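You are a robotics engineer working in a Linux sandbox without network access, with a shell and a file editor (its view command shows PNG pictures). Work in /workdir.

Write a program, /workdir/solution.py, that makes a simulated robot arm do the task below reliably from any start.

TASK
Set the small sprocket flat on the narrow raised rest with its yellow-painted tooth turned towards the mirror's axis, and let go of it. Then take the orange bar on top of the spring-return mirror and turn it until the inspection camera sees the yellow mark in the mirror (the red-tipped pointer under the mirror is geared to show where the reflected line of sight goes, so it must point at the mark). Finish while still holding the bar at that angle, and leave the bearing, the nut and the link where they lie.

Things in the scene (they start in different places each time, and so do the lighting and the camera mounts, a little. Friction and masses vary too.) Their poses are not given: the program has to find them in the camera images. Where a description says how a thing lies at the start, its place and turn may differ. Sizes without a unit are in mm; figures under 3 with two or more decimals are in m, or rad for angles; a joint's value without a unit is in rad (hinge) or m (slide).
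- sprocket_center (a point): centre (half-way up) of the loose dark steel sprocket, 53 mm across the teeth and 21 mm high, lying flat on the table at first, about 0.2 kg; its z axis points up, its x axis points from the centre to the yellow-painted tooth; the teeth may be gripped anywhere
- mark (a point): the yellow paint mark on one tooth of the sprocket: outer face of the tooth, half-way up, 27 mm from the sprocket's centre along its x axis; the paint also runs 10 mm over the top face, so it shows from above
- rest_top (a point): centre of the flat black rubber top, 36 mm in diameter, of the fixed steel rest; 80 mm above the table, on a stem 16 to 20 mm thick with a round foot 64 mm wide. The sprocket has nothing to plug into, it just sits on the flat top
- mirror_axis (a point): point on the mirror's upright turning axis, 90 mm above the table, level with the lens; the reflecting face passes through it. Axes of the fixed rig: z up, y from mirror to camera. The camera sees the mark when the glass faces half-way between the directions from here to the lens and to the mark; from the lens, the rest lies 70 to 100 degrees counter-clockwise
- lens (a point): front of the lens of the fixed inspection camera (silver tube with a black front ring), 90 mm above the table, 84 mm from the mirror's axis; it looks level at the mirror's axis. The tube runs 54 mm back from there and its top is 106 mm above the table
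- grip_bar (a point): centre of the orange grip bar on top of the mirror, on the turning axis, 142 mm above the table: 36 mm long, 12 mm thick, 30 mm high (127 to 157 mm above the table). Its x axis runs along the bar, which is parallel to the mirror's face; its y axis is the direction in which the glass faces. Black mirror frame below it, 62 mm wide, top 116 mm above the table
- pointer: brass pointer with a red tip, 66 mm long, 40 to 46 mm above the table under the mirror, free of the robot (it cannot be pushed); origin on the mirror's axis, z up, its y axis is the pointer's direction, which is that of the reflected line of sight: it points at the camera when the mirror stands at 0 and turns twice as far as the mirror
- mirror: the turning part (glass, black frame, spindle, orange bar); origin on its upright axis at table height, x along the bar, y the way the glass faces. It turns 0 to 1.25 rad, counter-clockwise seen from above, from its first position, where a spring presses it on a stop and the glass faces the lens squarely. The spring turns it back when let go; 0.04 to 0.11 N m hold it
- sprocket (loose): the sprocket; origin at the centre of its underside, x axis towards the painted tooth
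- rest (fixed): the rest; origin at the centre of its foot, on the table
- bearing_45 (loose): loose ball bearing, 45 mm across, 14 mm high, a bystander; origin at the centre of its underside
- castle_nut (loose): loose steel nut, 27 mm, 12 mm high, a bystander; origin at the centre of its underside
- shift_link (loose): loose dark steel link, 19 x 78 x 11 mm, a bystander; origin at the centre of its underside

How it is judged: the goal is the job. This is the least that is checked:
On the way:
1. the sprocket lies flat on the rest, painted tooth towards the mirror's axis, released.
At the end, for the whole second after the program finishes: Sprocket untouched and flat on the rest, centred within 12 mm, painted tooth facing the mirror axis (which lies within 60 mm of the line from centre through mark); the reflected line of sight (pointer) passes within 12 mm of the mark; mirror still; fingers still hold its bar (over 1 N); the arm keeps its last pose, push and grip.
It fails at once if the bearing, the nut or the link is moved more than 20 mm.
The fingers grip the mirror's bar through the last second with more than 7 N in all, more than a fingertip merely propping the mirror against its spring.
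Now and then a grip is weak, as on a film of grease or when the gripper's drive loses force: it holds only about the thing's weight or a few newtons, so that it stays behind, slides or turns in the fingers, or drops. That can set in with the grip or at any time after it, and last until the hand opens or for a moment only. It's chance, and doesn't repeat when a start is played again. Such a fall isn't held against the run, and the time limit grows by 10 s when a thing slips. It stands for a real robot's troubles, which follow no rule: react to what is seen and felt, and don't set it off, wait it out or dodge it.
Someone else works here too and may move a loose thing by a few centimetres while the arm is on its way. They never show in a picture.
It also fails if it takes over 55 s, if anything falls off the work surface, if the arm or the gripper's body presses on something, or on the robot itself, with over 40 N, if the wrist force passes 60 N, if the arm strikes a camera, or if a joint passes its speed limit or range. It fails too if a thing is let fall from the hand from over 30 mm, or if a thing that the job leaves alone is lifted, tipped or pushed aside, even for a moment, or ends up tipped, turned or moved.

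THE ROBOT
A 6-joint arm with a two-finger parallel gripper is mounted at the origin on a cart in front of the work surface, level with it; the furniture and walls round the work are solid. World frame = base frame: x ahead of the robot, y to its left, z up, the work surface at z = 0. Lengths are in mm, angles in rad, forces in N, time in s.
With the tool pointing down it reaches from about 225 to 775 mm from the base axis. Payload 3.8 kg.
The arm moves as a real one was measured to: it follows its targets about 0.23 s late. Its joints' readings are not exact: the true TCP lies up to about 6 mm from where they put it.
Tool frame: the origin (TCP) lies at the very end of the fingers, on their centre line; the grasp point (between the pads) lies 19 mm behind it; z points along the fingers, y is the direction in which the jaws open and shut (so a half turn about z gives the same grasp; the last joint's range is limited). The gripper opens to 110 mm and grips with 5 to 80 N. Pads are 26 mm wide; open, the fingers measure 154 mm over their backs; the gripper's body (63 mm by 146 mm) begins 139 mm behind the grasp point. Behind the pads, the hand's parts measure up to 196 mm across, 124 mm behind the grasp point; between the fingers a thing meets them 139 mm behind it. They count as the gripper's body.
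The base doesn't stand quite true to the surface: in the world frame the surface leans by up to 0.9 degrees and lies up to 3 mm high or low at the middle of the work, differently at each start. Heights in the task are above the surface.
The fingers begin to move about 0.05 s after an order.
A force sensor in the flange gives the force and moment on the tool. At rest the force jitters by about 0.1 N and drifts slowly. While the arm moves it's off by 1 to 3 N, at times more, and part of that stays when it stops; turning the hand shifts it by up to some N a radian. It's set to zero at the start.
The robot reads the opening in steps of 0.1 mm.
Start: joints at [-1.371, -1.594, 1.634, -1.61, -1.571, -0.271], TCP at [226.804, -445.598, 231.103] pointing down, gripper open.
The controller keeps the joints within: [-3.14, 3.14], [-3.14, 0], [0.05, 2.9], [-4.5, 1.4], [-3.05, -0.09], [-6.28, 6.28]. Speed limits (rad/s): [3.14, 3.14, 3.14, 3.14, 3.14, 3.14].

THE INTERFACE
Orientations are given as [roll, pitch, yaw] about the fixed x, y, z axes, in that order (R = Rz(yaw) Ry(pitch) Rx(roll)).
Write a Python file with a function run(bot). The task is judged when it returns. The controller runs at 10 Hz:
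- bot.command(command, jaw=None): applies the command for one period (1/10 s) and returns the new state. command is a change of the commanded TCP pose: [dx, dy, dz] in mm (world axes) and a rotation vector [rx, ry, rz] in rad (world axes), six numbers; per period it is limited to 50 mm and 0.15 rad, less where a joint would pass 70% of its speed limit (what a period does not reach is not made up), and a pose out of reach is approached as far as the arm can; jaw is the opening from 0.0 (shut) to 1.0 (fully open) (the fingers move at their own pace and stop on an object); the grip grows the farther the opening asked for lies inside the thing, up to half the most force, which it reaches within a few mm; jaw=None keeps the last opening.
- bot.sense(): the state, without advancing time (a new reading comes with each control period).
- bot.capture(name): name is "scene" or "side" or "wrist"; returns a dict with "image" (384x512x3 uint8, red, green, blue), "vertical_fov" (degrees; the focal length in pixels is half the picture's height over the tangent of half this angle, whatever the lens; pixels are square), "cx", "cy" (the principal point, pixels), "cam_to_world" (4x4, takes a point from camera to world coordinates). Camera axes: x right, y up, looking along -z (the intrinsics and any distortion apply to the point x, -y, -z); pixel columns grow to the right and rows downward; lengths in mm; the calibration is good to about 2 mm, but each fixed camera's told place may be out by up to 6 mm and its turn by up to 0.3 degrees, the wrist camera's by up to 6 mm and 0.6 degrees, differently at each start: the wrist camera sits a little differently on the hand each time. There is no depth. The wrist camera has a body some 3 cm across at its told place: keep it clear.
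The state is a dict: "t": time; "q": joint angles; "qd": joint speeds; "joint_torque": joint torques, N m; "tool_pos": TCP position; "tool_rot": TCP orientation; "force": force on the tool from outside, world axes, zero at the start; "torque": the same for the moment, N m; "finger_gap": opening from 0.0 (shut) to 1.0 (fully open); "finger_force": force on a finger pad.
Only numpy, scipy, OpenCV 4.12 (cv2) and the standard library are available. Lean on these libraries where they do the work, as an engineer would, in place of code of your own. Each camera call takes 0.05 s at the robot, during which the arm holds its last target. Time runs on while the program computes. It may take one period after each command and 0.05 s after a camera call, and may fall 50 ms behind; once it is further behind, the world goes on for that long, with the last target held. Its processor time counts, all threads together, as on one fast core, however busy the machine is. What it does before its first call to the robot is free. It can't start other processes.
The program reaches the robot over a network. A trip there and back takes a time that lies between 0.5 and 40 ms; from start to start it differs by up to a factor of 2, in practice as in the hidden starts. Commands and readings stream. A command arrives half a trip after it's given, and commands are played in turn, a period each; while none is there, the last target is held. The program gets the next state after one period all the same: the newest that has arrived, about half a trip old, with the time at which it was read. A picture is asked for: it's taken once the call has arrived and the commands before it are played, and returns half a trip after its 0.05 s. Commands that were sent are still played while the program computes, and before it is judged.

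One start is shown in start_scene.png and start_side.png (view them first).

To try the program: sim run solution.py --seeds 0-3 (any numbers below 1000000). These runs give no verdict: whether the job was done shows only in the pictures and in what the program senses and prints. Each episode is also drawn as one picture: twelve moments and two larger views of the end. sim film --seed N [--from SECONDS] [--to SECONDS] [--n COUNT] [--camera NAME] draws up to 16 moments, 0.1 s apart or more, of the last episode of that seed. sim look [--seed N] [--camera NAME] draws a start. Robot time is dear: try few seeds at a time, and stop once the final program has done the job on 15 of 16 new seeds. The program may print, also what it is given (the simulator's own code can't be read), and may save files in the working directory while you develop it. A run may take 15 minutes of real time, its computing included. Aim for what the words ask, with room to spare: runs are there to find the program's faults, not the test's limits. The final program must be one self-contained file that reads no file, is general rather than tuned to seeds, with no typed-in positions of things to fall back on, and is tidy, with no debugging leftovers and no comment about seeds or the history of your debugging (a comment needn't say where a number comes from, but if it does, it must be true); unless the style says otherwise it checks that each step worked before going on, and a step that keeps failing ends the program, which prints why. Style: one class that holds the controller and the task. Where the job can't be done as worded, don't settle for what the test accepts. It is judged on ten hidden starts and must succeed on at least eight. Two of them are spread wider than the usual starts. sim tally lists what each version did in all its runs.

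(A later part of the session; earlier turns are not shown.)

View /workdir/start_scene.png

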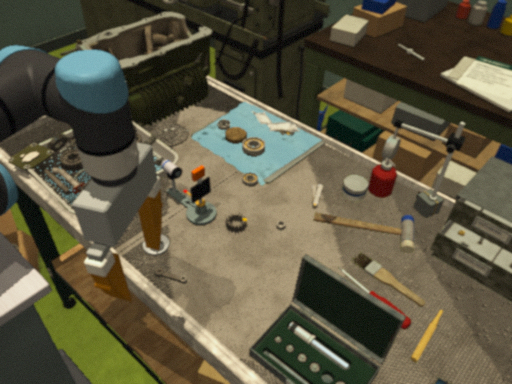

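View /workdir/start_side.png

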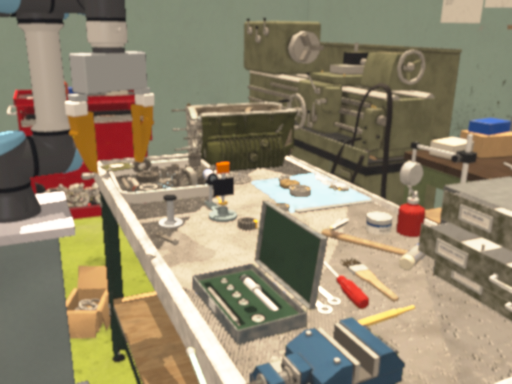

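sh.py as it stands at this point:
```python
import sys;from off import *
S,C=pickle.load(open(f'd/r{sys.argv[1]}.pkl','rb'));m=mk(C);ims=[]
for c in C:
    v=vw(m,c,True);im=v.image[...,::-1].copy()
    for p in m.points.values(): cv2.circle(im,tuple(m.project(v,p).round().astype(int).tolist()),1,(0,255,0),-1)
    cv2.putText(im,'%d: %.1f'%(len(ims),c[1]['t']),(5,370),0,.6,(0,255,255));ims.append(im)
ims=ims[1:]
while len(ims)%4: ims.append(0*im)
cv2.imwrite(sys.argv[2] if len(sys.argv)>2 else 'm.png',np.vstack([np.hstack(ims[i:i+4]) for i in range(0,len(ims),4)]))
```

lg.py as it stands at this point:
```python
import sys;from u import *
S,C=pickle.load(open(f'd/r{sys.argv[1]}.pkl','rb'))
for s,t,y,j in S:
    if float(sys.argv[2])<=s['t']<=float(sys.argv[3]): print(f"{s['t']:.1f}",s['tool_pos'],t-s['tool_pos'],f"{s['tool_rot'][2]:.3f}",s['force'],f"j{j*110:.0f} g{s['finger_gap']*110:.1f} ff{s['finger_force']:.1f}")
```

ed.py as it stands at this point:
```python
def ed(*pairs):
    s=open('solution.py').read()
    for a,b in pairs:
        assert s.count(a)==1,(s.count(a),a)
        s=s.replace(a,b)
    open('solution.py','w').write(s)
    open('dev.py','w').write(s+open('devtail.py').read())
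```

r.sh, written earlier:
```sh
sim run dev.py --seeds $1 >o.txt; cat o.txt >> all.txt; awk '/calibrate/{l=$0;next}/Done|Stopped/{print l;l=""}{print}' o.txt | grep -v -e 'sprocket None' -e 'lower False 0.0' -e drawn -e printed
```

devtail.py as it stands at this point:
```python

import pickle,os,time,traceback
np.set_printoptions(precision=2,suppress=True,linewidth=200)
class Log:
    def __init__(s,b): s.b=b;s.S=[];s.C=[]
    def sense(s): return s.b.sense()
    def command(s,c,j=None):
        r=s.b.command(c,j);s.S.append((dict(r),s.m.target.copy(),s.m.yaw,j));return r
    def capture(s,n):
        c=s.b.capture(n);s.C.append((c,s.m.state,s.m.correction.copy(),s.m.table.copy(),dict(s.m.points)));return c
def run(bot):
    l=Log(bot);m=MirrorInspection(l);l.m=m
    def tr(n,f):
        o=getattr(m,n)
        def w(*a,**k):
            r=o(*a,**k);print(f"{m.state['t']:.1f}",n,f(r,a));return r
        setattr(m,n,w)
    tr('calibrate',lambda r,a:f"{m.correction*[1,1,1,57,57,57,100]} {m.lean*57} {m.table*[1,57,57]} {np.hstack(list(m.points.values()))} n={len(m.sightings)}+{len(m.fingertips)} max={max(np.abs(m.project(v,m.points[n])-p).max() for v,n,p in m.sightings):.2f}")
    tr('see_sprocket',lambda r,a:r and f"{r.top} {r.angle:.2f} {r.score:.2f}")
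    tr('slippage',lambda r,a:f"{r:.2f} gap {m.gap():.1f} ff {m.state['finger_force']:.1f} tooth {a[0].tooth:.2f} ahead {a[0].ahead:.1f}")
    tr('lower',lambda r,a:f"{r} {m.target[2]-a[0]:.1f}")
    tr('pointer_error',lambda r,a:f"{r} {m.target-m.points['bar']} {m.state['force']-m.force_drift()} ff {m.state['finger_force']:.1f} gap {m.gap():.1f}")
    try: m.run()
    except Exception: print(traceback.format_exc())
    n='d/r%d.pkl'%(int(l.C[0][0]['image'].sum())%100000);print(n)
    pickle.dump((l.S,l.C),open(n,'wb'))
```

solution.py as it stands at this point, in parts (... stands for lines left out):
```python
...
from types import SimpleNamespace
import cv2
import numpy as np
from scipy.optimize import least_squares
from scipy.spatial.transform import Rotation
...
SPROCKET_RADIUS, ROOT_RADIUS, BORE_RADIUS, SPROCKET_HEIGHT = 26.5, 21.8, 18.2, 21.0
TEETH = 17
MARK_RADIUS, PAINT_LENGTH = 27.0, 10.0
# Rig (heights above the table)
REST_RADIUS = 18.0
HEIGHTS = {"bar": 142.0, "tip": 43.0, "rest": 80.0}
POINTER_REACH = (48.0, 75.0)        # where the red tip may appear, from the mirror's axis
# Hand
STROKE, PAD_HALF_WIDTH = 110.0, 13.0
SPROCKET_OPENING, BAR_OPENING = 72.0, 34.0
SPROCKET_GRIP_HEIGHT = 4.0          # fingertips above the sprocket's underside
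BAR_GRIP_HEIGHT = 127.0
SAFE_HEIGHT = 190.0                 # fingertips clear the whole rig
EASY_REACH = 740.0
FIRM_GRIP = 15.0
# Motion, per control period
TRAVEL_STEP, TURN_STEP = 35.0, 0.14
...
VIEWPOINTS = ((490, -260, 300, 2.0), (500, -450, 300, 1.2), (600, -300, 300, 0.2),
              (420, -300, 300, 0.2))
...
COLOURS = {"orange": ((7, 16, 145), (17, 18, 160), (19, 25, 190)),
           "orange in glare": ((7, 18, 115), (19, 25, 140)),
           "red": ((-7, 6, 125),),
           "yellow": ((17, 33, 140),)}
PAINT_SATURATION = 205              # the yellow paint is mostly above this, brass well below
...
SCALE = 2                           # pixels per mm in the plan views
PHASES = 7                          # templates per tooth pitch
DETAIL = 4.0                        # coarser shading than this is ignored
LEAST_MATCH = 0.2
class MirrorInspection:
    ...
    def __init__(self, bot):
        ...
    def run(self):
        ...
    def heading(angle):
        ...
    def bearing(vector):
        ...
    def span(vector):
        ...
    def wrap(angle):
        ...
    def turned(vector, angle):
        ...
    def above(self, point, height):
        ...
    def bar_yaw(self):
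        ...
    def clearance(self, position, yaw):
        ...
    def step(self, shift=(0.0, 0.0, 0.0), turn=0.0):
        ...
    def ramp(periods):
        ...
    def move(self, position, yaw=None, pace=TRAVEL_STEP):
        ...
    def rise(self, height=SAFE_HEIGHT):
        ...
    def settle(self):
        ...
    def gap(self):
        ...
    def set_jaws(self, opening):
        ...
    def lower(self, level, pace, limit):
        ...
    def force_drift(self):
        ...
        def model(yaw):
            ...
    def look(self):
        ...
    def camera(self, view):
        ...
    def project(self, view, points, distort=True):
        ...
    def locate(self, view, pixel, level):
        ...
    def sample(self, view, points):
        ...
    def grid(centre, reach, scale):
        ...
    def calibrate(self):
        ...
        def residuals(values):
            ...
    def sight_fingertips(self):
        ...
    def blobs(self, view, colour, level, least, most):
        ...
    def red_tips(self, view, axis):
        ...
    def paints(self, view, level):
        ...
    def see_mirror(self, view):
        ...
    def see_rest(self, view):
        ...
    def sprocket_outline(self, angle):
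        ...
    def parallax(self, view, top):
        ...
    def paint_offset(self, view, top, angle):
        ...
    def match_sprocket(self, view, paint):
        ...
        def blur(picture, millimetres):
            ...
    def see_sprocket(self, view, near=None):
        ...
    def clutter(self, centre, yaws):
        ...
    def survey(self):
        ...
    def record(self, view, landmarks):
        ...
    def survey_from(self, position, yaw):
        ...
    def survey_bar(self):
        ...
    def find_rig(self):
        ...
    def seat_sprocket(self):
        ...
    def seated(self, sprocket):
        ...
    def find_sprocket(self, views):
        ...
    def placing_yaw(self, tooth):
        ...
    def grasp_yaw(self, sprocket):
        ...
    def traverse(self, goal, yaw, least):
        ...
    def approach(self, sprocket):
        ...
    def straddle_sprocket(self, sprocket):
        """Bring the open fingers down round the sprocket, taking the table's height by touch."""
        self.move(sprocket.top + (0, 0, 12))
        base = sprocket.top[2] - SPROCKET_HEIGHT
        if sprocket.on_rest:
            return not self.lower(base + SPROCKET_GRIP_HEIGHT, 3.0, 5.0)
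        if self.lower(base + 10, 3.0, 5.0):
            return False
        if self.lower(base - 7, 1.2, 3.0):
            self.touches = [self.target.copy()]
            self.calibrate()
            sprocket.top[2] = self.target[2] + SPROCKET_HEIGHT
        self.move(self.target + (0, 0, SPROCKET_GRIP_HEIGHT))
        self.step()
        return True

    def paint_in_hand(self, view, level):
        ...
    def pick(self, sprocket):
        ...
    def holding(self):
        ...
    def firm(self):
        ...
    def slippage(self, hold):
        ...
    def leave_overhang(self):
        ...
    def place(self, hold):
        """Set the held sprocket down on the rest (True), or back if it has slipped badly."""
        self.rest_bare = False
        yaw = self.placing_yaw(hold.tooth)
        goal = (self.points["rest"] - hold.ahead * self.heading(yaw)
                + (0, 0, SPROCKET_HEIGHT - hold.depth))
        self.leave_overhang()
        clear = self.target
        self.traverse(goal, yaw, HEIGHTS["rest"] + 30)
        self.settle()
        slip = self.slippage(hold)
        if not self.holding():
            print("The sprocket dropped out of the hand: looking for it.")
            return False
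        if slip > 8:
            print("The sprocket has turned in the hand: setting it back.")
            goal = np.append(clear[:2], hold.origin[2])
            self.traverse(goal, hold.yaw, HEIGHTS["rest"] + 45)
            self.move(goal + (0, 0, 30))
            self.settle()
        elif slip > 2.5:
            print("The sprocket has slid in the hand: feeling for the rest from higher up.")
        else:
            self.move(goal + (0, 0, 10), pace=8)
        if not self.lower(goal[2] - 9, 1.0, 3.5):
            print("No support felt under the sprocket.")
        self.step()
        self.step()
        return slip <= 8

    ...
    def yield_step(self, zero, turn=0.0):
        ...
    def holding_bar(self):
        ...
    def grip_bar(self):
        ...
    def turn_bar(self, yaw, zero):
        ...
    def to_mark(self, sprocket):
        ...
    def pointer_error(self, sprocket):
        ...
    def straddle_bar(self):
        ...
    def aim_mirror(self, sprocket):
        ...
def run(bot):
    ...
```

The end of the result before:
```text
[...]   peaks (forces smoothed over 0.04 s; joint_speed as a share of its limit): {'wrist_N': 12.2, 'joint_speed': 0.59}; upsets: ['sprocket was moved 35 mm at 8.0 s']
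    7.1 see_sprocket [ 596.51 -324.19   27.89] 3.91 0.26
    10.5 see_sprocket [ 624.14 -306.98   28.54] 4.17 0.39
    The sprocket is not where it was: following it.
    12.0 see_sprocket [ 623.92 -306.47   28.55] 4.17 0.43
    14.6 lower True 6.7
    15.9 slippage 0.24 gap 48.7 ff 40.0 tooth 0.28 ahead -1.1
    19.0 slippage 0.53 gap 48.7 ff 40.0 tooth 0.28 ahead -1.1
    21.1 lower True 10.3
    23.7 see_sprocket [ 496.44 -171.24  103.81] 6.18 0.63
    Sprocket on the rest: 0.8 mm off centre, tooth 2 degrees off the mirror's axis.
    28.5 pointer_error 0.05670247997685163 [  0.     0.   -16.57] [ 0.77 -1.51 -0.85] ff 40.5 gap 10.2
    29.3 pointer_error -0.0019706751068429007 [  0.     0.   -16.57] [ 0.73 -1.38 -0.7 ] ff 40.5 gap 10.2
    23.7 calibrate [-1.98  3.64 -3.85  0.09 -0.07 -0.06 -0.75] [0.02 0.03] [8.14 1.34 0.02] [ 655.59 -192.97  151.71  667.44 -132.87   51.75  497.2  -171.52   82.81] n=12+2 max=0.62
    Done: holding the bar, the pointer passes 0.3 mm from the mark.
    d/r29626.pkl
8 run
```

```bash
cd /workdir; python3 sh.py 29626 m.png; python3 sh.py 74426 a.png;python3 sh.py 21440 b.png; python3 sh.py 99174 c.png; python3 -c "
import cv2,numpy as np
cv2.imwrite('m2.png',np.vstack([cv2.imread('a.png')[:768],cv2.imread('b.png')[384:768],cv2.imread('c.png')[:384]]))"; python3 lg.py 21440 13.2 15.5|cut -c1-130; python3 lg.py 6226 15.5 17.6
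```

View /workdir/m.png

View /workdir/m2.png

```text
13.2 [ 433.46 -505.36   21.36] [ 0.03 -0.07  1.35] 0.594 [ 0.01 -2.93 -2.7 ] j0 g48.7 ff40.0
13.4 [ 433.43 -505.32   22.36] [ 0.07 -0.11  7.51] 0.594 [ 0.11 -2.68 -3.14] j0 g48.5 ff15.7
13.5 [ 433.35 -505.17   24.74] [ 0.15 -0.26 19.46] 0.594 [ 0.81 -2.29 -3.72] j0 g46.1 ff40.0
13.6 [ 433.34 -505.17   31.78] [ 0.16 -0.27 33.91] 0.594 [ 0.2  -3.24 -5.74] j0 g46.1 ff40.0
13.7 [ 433.44 -505.33   44.73] [ 0.06 -0.11 42.45] 0.594 [-0.53 -3.04 -3.31] j0 g46.1 ff40.0
13.8 [ 433.61 -505.65   62.11] [-0.12  0.21 39.39] 0.594 [-0.14 -3.62 -1.15] j0 g46.1 ff40.0
13.9 [ 433.74 -505.86   79.63] [-0.25  0.42 29.04] 0.594 [-0.49 -3.6  -2.09] j0 g46.1 ff40.0
14.0 [ 433.73 -505.72   93.43] [-2.35  7.2  15.18] 0.593 [-0.23 -3.07 -1.39] j0 g46.1 ff40.0
14.1 [ 432.91 -503.33  101.65] [-5.78 18.61  6.85] 0.582 [-0.55 -3.48 -2.15] j0 g46.1 ff40.0
14.2 [ 430.71 -496.36  105.47] [-9.95 32.37  2.86] 0.548 [ 0.77 -4.42 -2.46] j0 g46.1 ff40.0
14.3 [ 426.83 -483.63  107.17] [-14.55  47.26   0.94] 0.486 [ 1.21 -3.48 -2.51] j0 g46.1 ff40.0
14.4 [ 421.14 -464.66  108.02] [-17.35  55.92  -0.14] 0.394 [ 0.04 -4.17 -1.67] j0 g46.1 ff40.0
14.5 [ 414.12 -441.12  108.48] [-18.81  60.    -0.83] 0.280 [ 0.55 -3.06 -2.86] j0 g46.1 ff40.0
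14.6 [ 406.36 -415.37  108.65] [-17.43  54.97  -1.17] 0.156 [-0.28 -4.   -2.22] j0 g46.1 ff40.0
14.7 [ 398.84 -390.73  108.57] [-14.15  44.14  -1.21] 0.038 [-1.34 -2.84 -3.03] j0 g46.1 ff40.0
14.8 [ 392.45 -370.19  108.28] [-9.88 30.51 -0.97] -0.061 [-1.19 -2.73 -2.33] j0 g46.1 ff40.0
14.9 [ 387.75 -355.34  107.91] [-5.18 15.66 -0.6 ] -0.133 [-1.69 -2.76 -2.11] j0 g46.1 ff40.0
15.0 [ 384.96 -346.77  107.61] [-2.39  7.09 -0.3 ] -0.175 [-1.35 -3.03 -2.81] j0 g46.1 ff40.0
15.1 [ 383.59 -342.71  107.39] [-1.02  3.03 -0.09] -0.195 [-1.29 -3.78 -2.57] j0 g46.1 ff40.0
15.2 [ 382.98 -340.91  107.28] [-0.41  1.23  0.03] -0.204 [-0.49 -3.46 -2.19] j0 g46.1 ff40.0
15.3 [ 382.7  -340.12  107.2 ] [-0.13  0.44  0.11] -0.208 [-0.98 -3.73 -1.92] j0 g46.1 ff40.0
15.4 [ 382.55 -339.72  107.15] [ 0.02  0.04 -0.84] -0.211 [-1.04 -3.75 -2.11] j0 g46.1 ff40.0
15.5 [ 535.73 -313.07  110.3 ] [-9.53 21.31  0.1 ] -2.159 [ 3.27  3.72 -2.4 ] j0 g47.2 ff36.6
15.6 [ 531.64 -303.84  110.35] [-9.85 21.95 -0.09] -2.035 [ 4.19  3.89 -1.34] j0 g47.2 ff36.6
15.7 [ 527.38 -294.23  110.3 ] [-9.99 22.2  -0.17] -1.906 [ 3.65  2.91 -0.69] j0 g47.2 ff36.6
15.8 [ 523.03 -284.47  110.2 ] [-10.05  22.32  -0.2 ] -1.776 [ 2.19  3.76 -1.55] j0 g47.2 ff36.6
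15.9 [ 518.65 -274.65  110.08] [-10.07  22.36  -0.22] -1.644 [ 2.7   3.53 -1.94] j0 g47.2 ff36.6
16.0 [ 514.26 -264.79  109.95] [-10.09  22.37  -0.24] -1.511 [ 3.34  4.74 -1.43] j0 g47.2 ff36.6
16.1 [ 509.86 -254.94  109.83] [-10.09  22.38  -0.25] -1.379 [ 2.75  4.34 -2.41] j0 g47.2 ff36.6
16.2 [ 505.46 -245.06  109.7 ] [-10.1   22.37  -0.26] -1.246 [ 2.15  3.83 -2.47] j0 g47.2 ff36.6
16.3 [ 501.05 -235.2   109.57] [-10.09  22.37  -0.26] -1.114 [ 1.49  4.39 -1.52] j0 g47.2 ff36.6
16.4 [ 496.66 -225.36  109.43] [-9.01 19.94 -0.23] -0.982 [-0.14  5.66 -1.48] j0 g47.2 ff36.6
16.5 [ 492.61 -216.32  109.3 ] [-7.16 15.83 -0.16] -0.861 [ 0.13  4.16 -0.87] j0 g47.2 ff36.6
16.6 [ 489.27 -208.89  109.17] [-4.92 10.87 -0.07] -0.761 [-0.08  5.46 -1.77] j0 g47.2 ff36.6
16.7 [ 486.85 -203.57  109.08] [-2.5   5.55  0.02] -0.689 [-1.17  5.34 -1.84] j0 g47.2 ff36.6
16.8 [ 485.47 -200.51  109.05] [-1.12  2.49  0.05] -0.648 [-0.76  5.28 -2.22] j0 g47.2 ff36.6
16.9 [ 484.76 -199.04  108.98] [-0.41  1.02  0.13] -0.628 [-0.37  5.05 -1.71] j0 g47.2 ff36.6
17.0 [ 484.45 -198.4   108.94] [-0.1   0.38  0.16] -0.619 [-0.15  4.53 -1.82] j0 g47.2 ff36.6
17.1 [ 484.32 -198.13  108.93] [0.03 0.1  0.18] -0.615 [-0.26  4.37 -2.1 ] j0 g47.2 ff36.6
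17.3 [ 484.25 -197.98  108.89] [ 0.1  -0.04 -1.25] -0.612 [-0.35  4.21 -1.83] j0 g47.2 ff36.6
17.4 [ 484.26 -197.97  108.42] [ 0.09 -0.05 -3.68] -0.612 [-0.28  4.17 -1.99] j0 g47.2 ff36.6
17.5 [ 484.27 -197.98  107.01] [ 0.08 -0.05 -6.63] -0.612 [-0.1   4.68 -1.78] j0 g47.2 ff36.6
17.6 [ 484.27 -197.97  104.36] [ 0.08 -0.05 -8.34] -0.612 [ 0.34  5.01 -1.42] j0 g47.2 ff36.6
```

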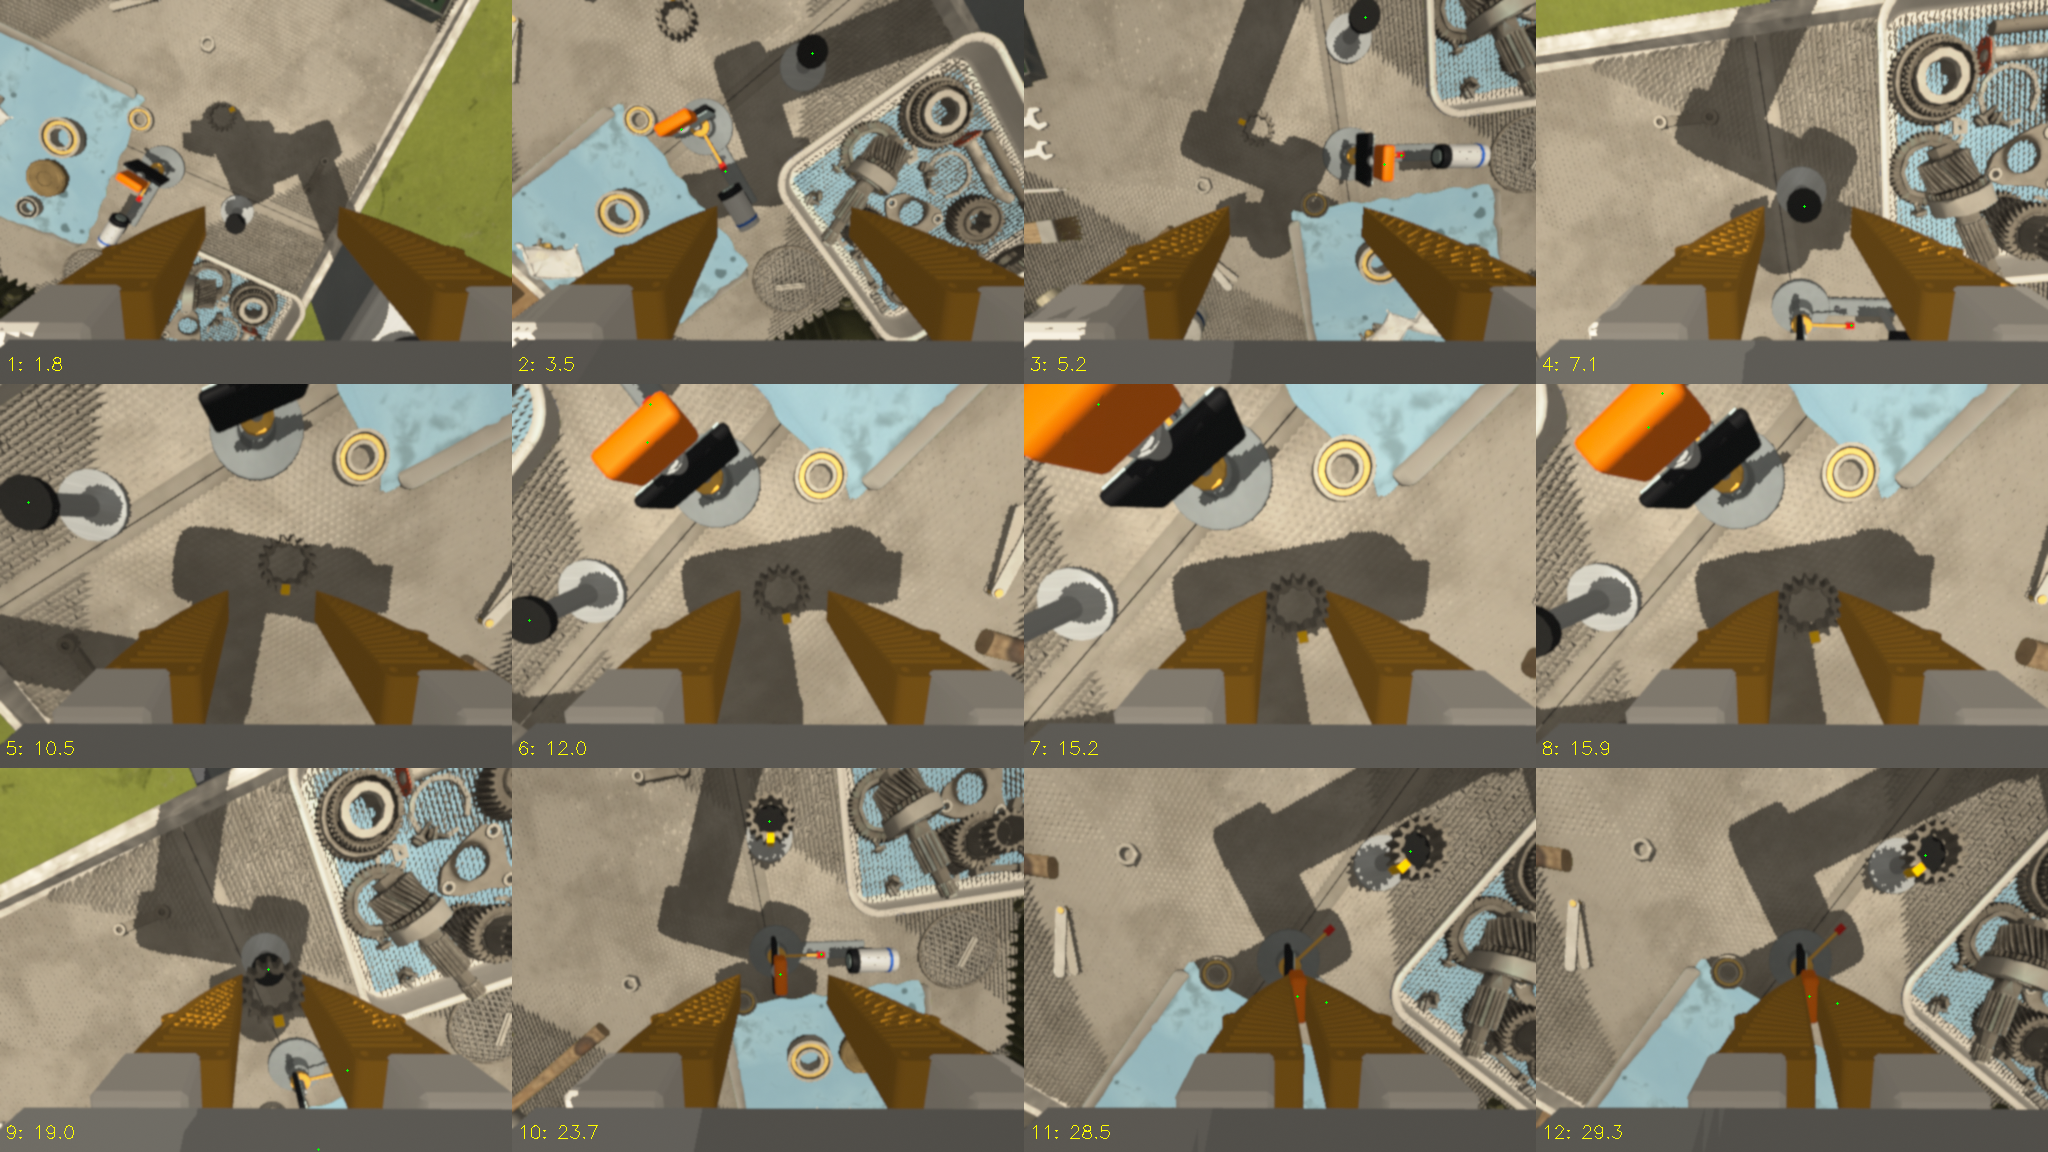

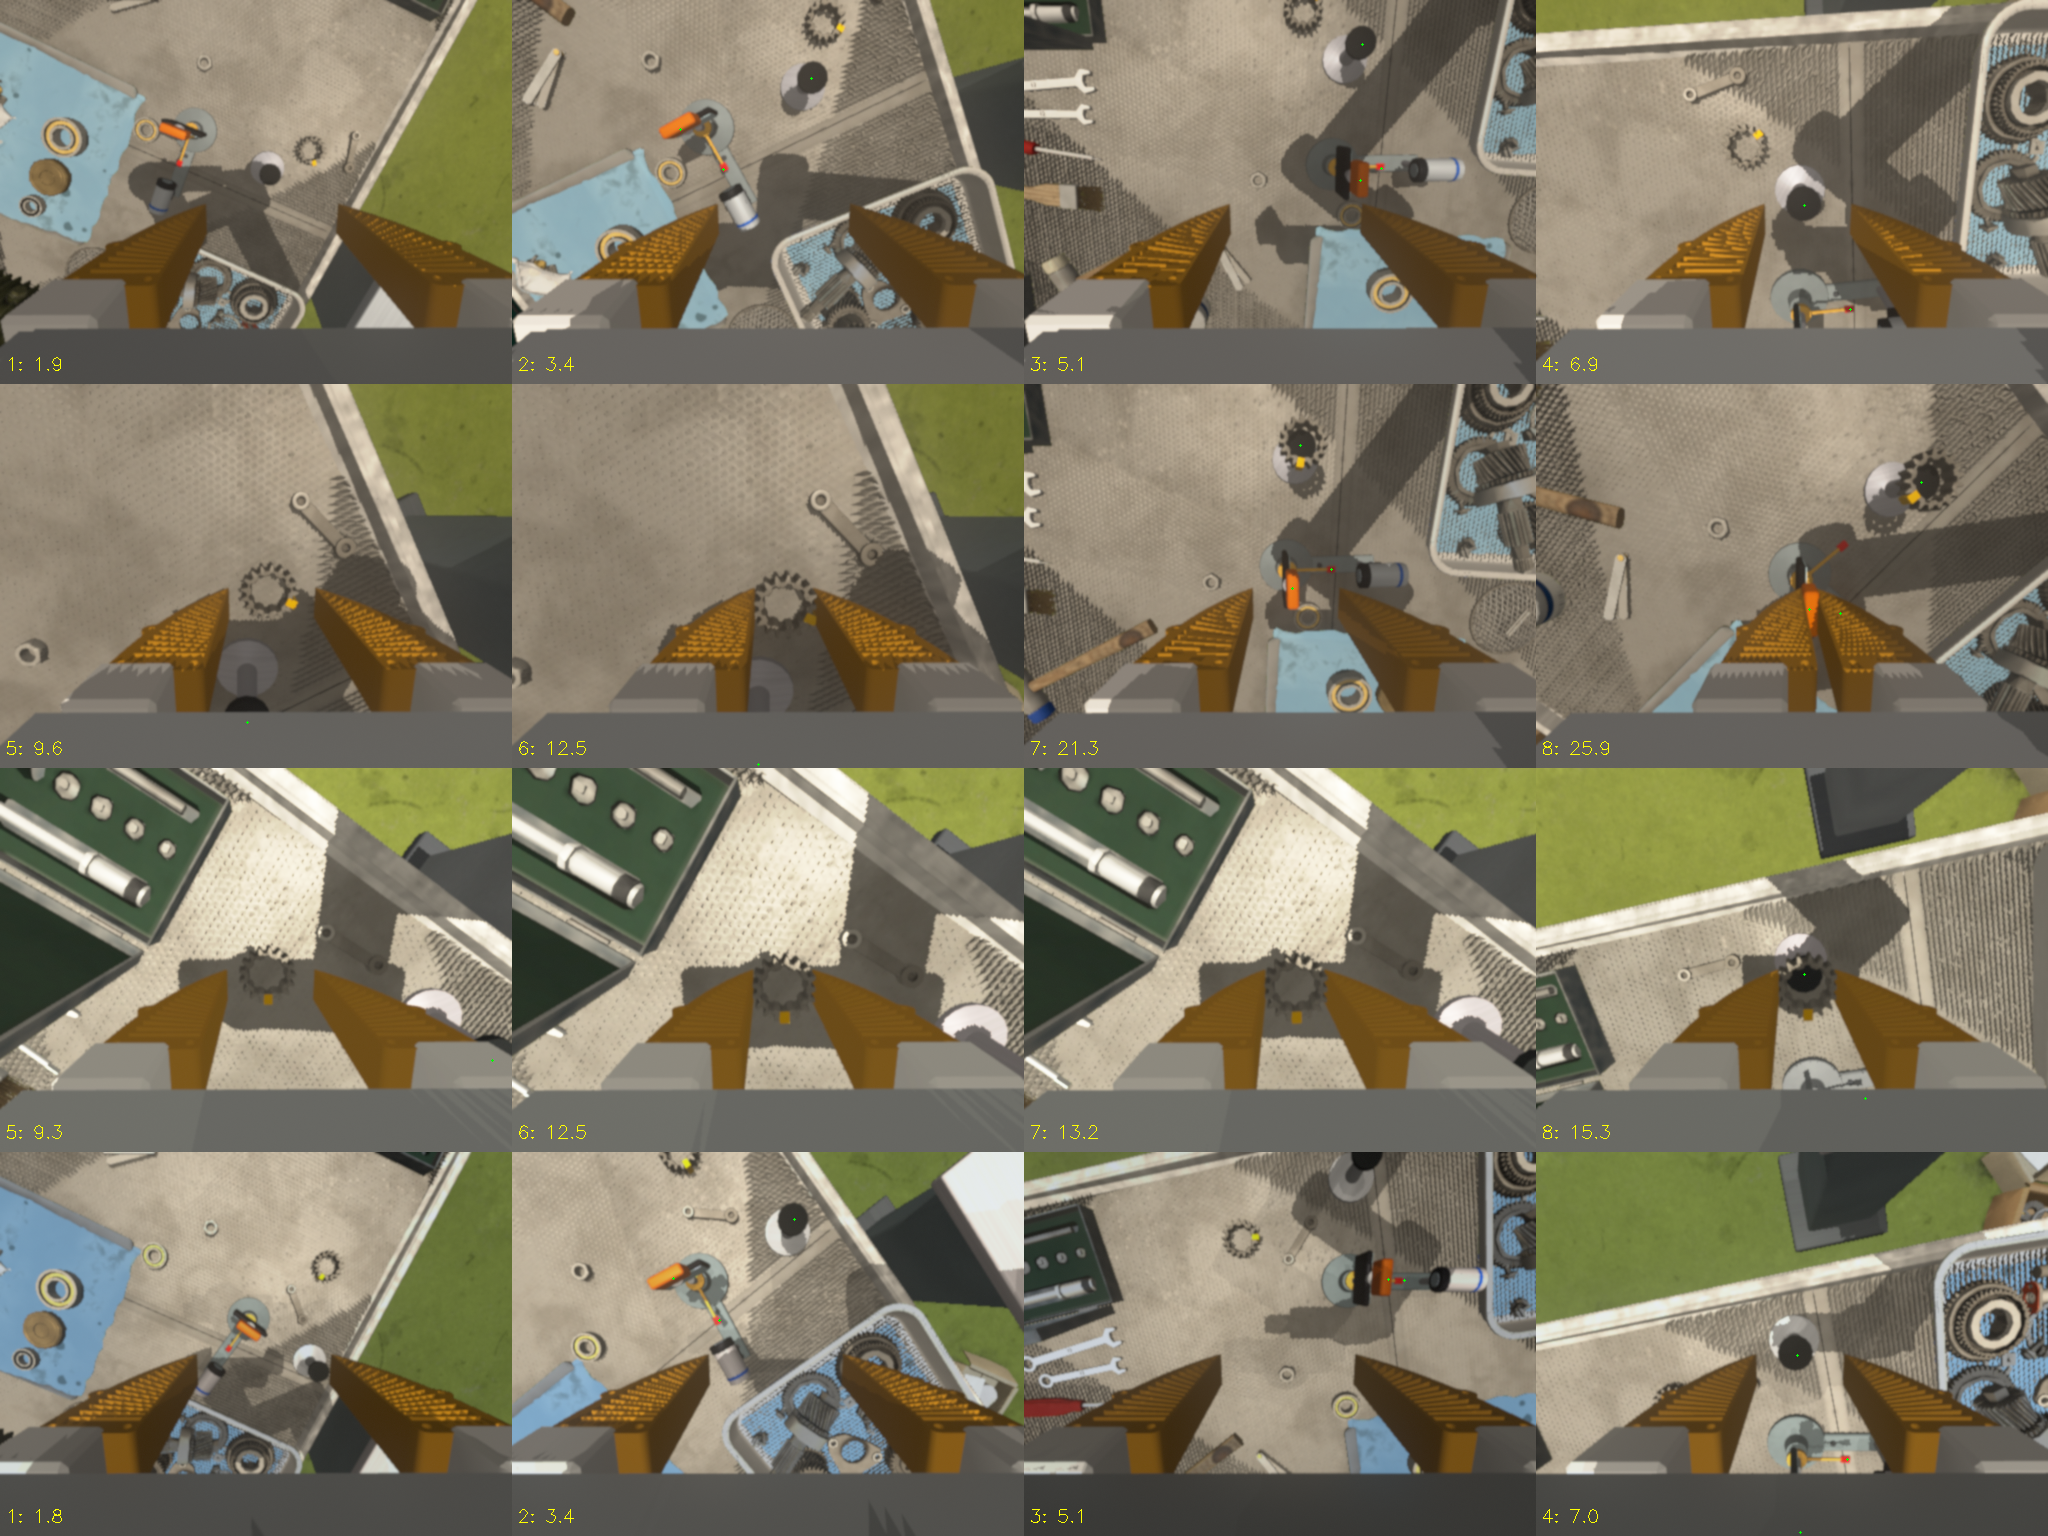

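```bash
cd /workdir; python3 - <<'E'
from ed import ed
ed(("SPROCKET_GRIP_HEIGHT = 4.0","SPROCKET_GRIP_HEIGHT = 3.0"),
("""        else:
            self.move(goal + (0, 0, 10)""","""        elif hold.paint:
            self.move(goal + (0, 0, 10)"""),
("self.lower(base - 7, 1.2, 3.0)","self.lower(base - 9, 1.2, 3.0)"))
base=open('dev.py').read()
def mk(n,code): open(n,'w').write(base.replace("    try: m.run()",code+"\n    try: m.run()"))
mk('fa.py','''    oc=l.command;F=dict(a=0,b=0,p=0)
    def cmd(c,j):
        if j==0 and m.gap()>30 and m.target[2]>15 and F['a']==0: F['a']=1
        if F['a']==1:
            if j>0: F['a']=2
            elif m.state['tool_pos'][2]<23: j=53/110
        if j==0 and m.target[2]>120 and m.gap()<14 and m.yaw>m.bar_yaw()+.5 and F['b']==0: F['b']=1
        if F['b']==1:
            if j>0: F['b']=2
            else: j=14/110
        return oc(c,j)
    l.command=cmd;op=m.place
    def pl(h):
        if not F['p']: h.ahead+=6;h.tooth+=.5
        F['p']=1;return op(h)
    m.place=pl''')
mk('fb.py','''    oc=l.command;F=dict(a=0)
    def cmd(c,j):
        if j==0 and F['a']<2 and m.target[2]>100 and m.span(m.state['tool_pos']-m.points['rest'])<85: F['a']+=1;j=56/110
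        return oc(c,j)
    l.command=cmd''')
mk('fc.py','''    os_=m.slippage;F=dict(a=0)
    def sl(h):
        F['a']+=1;return 20 if F['a']==2 else os_(h)
    m.slippage=sl''')
E
sed -i 's/dev.py/${2:-dev.py}/' r.sh; sh r.sh 20 fa.py; sh r.sh 21-22 fb.py; sh r.sh 23 fc.py
```

```text
seed 20: ran (52.88 s, 0.73 s of it while the program computed)
  peaks (forces smoothed over 0.04 s; joint_speed as a share of its limit): {'wrist_N': 22.5, 'joint_speed': 0.48}; upsets: ['sprocket was moved 26 mm at 2.7 s']
    7.0 see_sprocket [ 489.24 -313.31   23.43] 4.17 0.54
    7.0 see_sprocket [ 489.52 -313.11   23.43] 4.17 0.57
    7.0 see_sprocket [ 510.94 -327.35   23.79] 4.17 0.23
    9.5 see_sprocket [ 489.63 -313.95   23.42] 4.17 0.39
    12.0 lower True 9.9
    13.3 slippage 0.00 gap 46.2 ff 0.0 tooth -1.39 ahead 0.0
    The grip gave way on lifting: gripping again.
    13.7 lower True 18.1
    15.2 see_sprocket [ 489.23 -314.01   24.05] 4.17 0.37
    16.5 see_sprocket [ 489.11 -314.59   24.05] 4.17 0.36
    19.1 lower True 8.9
    20.5 slippage 0.00 gap 48.7 ff 40.0 tooth -1.39 ahead 0.0
    23.1 slippage 0.00 gap 48.7 ff 40.0 tooth -0.89 ahead 6.0
    26.2 lower True 9.7
    29.1 see_sprocket [ 438.04 -278.85  101.73] 5.76 0.48
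    Sprocket on the rest: 6.2 mm off centre, tooth 32 degrees off the mirror's axis.
    31.1 see_sprocket [ 440.37 -280.23  101.73] 5.76 0.51
    33.8 slippage 0.00 gap 48.7 ff 40.0 tooth -0.09 ahead -1.1
    35.2 slippage 0.29 gap 48.7 ff 40.0 tooth -0.09 ahead -1.1
    37.2 lower True 9.2
    39.8 see_sprocket [ 441.15 -274.92  101.74] 0.05 0.57
    Sprocket on the rest: 1.4 mm off centre, tooth 2 degrees off the mirror's axis.
    44.6 pointer_error 0.2908445767012413 [  0.     0.   -16.84] [ 0.68 -1.69 -0.25] ff 2.9 gap 14.1
    No firm grip on the bar: gripping again.
    50.6 pointer_error 0.02707936486850393 [  0.     0.   -16.86] [ 2.15 -2.09 -2.23] ff 40.0 gap 10.4
    51.4 pointer_error -0.003038876296307169 [  0.     0.   -16.86] [ 2.3  -2.19 -1.81] ff 40.0 gap 10.4
    39.8 calibrate [-0.46 -0.53 -2.63  0.28 -0.03 -0.42 -0.74] [-0.18  0.14] [ 4.17  0.74 -0.08] [ 600.51 -272.97  148.01  608.02 -214.23   46.91  442.48 -274.45   80.74] n=14+2 max=1.07
    Done: holding the bar, the pointer passes 0.4 mm from the mark.
    d/r6507.pkl
1 run
seed 21: ran (49.46 s, 0.56 s of it while the program computed)
  peaks (forces smoothed over 0.04 s; joint_speed as a share of its limit): {'wrist_N': 21.64, 'joint_speed': 0.46}
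    7.1 see_sprocket [ 489.42 -332.18   26.43] 3.12 0.66
    7.1 see_sprocket [ 489.51 -331.61   26.43] 3.12 0.65
    7.1 see_sprocket [ 489.09 -331.84   26.42] 3.12 0.35
    11.5 see_sprocket [ 488.77 -334.03   26.43] 3.12 0.62
    14.0 lower True 10.2
    15.3 slippage 0.06 gap 48.7 ff 40.0 tooth 0.09 ahead -0.9
    19.3 slippage inf gap 0.5 ff 0.0 tooth 0.09 ahead -0.9
    The sprocket dropped out of the hand: looking for it.
    20.9 see_sprocket [ 517.74 -270.92   27.43] 1.58 0.62
    25.1 see_sprocket [ 518.07 -272.34   27.46] 1.58 0.49
    27.6 lower True 8.7
    29.0 slippage 0.00 gap 48.7 ff 40.0 tooth -1.39 ahead 0.0
    32.0 slippage 0.00 gap 48.7 ff 40.0 tooth -1.39 ahead 0.0
    40.5 lower True 11.4
    43.5 see_sprocket [ 427.19 -227.58  104.64] 5.97 0.62
    Sprocket on the rest: 1.7 mm off centre, tooth 0 degrees off the mirror's axis.
    48.0 pointer_error -0.001840181706318944 [ -0.    -0.33 -16.22] [ 0.51 -3.91  0.16] ff 40.9 gap 9.9
    43.5 calibrate [ 0.28 -1.14 -2.94 -0.1   0.32 -0.26  0.5 ] [0.12 0.04] [ 7.    0.72 -0.18] [ 589.3  -280.91  150.22  596.29 -221.94   49.95  427.26 -229.27   83.64] n=11+2 max=0.48
    Done: holding the bar, the pointer passes 0.3 mm from the mark.
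    d/r20286.pkl
seed 22: ran (26.28 s, 0.62 s of it while the program computed)
  peaks (forces smoothed over 0.04 s; joint_speed as a share of its limit): {'wrist_N': 17.97, 'joint_speed': 0.54}
    6.8 see_sprocket [ 450.28 -493.07   19.4 ] 4.22 0.74
    6.8 see_sprocket [ 450.71 -493.97   19.4 ] 4.22 0.74
    10.0 see_sprocket [ 450.57 -495.74   19.4 ] 4.22 0.67
    12.1 lower True 14.9
    13.4 slippage 0.05 gap 48.7 ff 40.0 tooth 0.09 ahead -2.4
    16.2 slippage inf gap 0.5 ff 0.0 tooth 0.09 ahead -2.4
    The sprocket dropped out of the hand: looking for it.
    24.8 calibrate [ 0.13  1.93 -0.3  -0.23  0.28 -0.59 -1.  ] [0.01 0.04] [ 1.55  0.27 -0.72] [ 662.83 -237.16  143.91  665.43 -176.65   44.12  508.08 -187.19   78.89] n=12+2 max=0.42
    Stopped: the sprocket was not found lying flat with its paint up.
    d/r85863.pkl
2 run
seed 23: ran (55.88 s, 0.58 s of it while the program computed)
  peaks (forces smoothed over 0.04 s; joint_speed as a share of its limit): {'wrist_N': 20.36, 'joint_speed': 0.48}; upsets: ['sprocket was moved 27 mm at 2.7 s']
    7.1 see_sprocket [ 534.22 -348.02   27.96] 2.16 0.52
    7.1 see_sprocket [ 533.8  -346.82   27.95] 2.16 0.50
    7.1 see_sprocket [ 512.95 -363.89   27.75] 2.16 0.31
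    11.1 see_sprocket [ 533.66 -348.99   27.98] 2.16 0.61
    13.7 lower True 8.8
    15.1 slippage 0.00 gap 48.7 ff 40.0 tooth -1.02 ahead 0.0
    The sprocket has turned in the hand: setting it back.
    26.7 lower True 8.3
    28.2 see_sprocket [ 533.5  -348.64   27.33] 2.16 0.60
    29.5 see_sprocket [ 533.4  -348.3    27.33] 2.16 0.61
    32.1 lower True 9.0
    33.5 slippage 0.00 gap 48.7 ff 40.0 tooth -1.02 ahead 0.0
    37.7 slippage 0.00 gap 48.7 ff 40.0 tooth -1.02 ahead 0.0
    46.4 lower True 9.7
    49.1 see_sprocket [ 478.83 -231.07  104.45] 5.81 0.67
    Sprocket on the rest: 1.0 mm off centre, tooth 0 degrees off the mirror's axis.
    53.5 pointer_error 0.03323983054657065 [  0.    -0.03 -16.85] [ 0.11 -1.38 -0.31] ff 40.9 gap 10.3
    54.4 pointer_error -0.0038055635163387613 [  0.    -0.03 -16.85] [ 0.19 -1.1  -0.57] ff 40.9 gap 10.3
    49.1 calibrate [-0.87  0.56 -5.11  0.47  0.2  -0.13 -0.48] [-0.08  0.08] [ 6.98  0.69 -0.36] [ 614.24 -302.03  150.83  630.11 -245.21   49.73  479.78 -231.3    83.45] n=14+2 max=0.60
    Done: holding the bar, the pointer passes 0.5 mm from the mark.
    d/r92022.pkl
1 run
```

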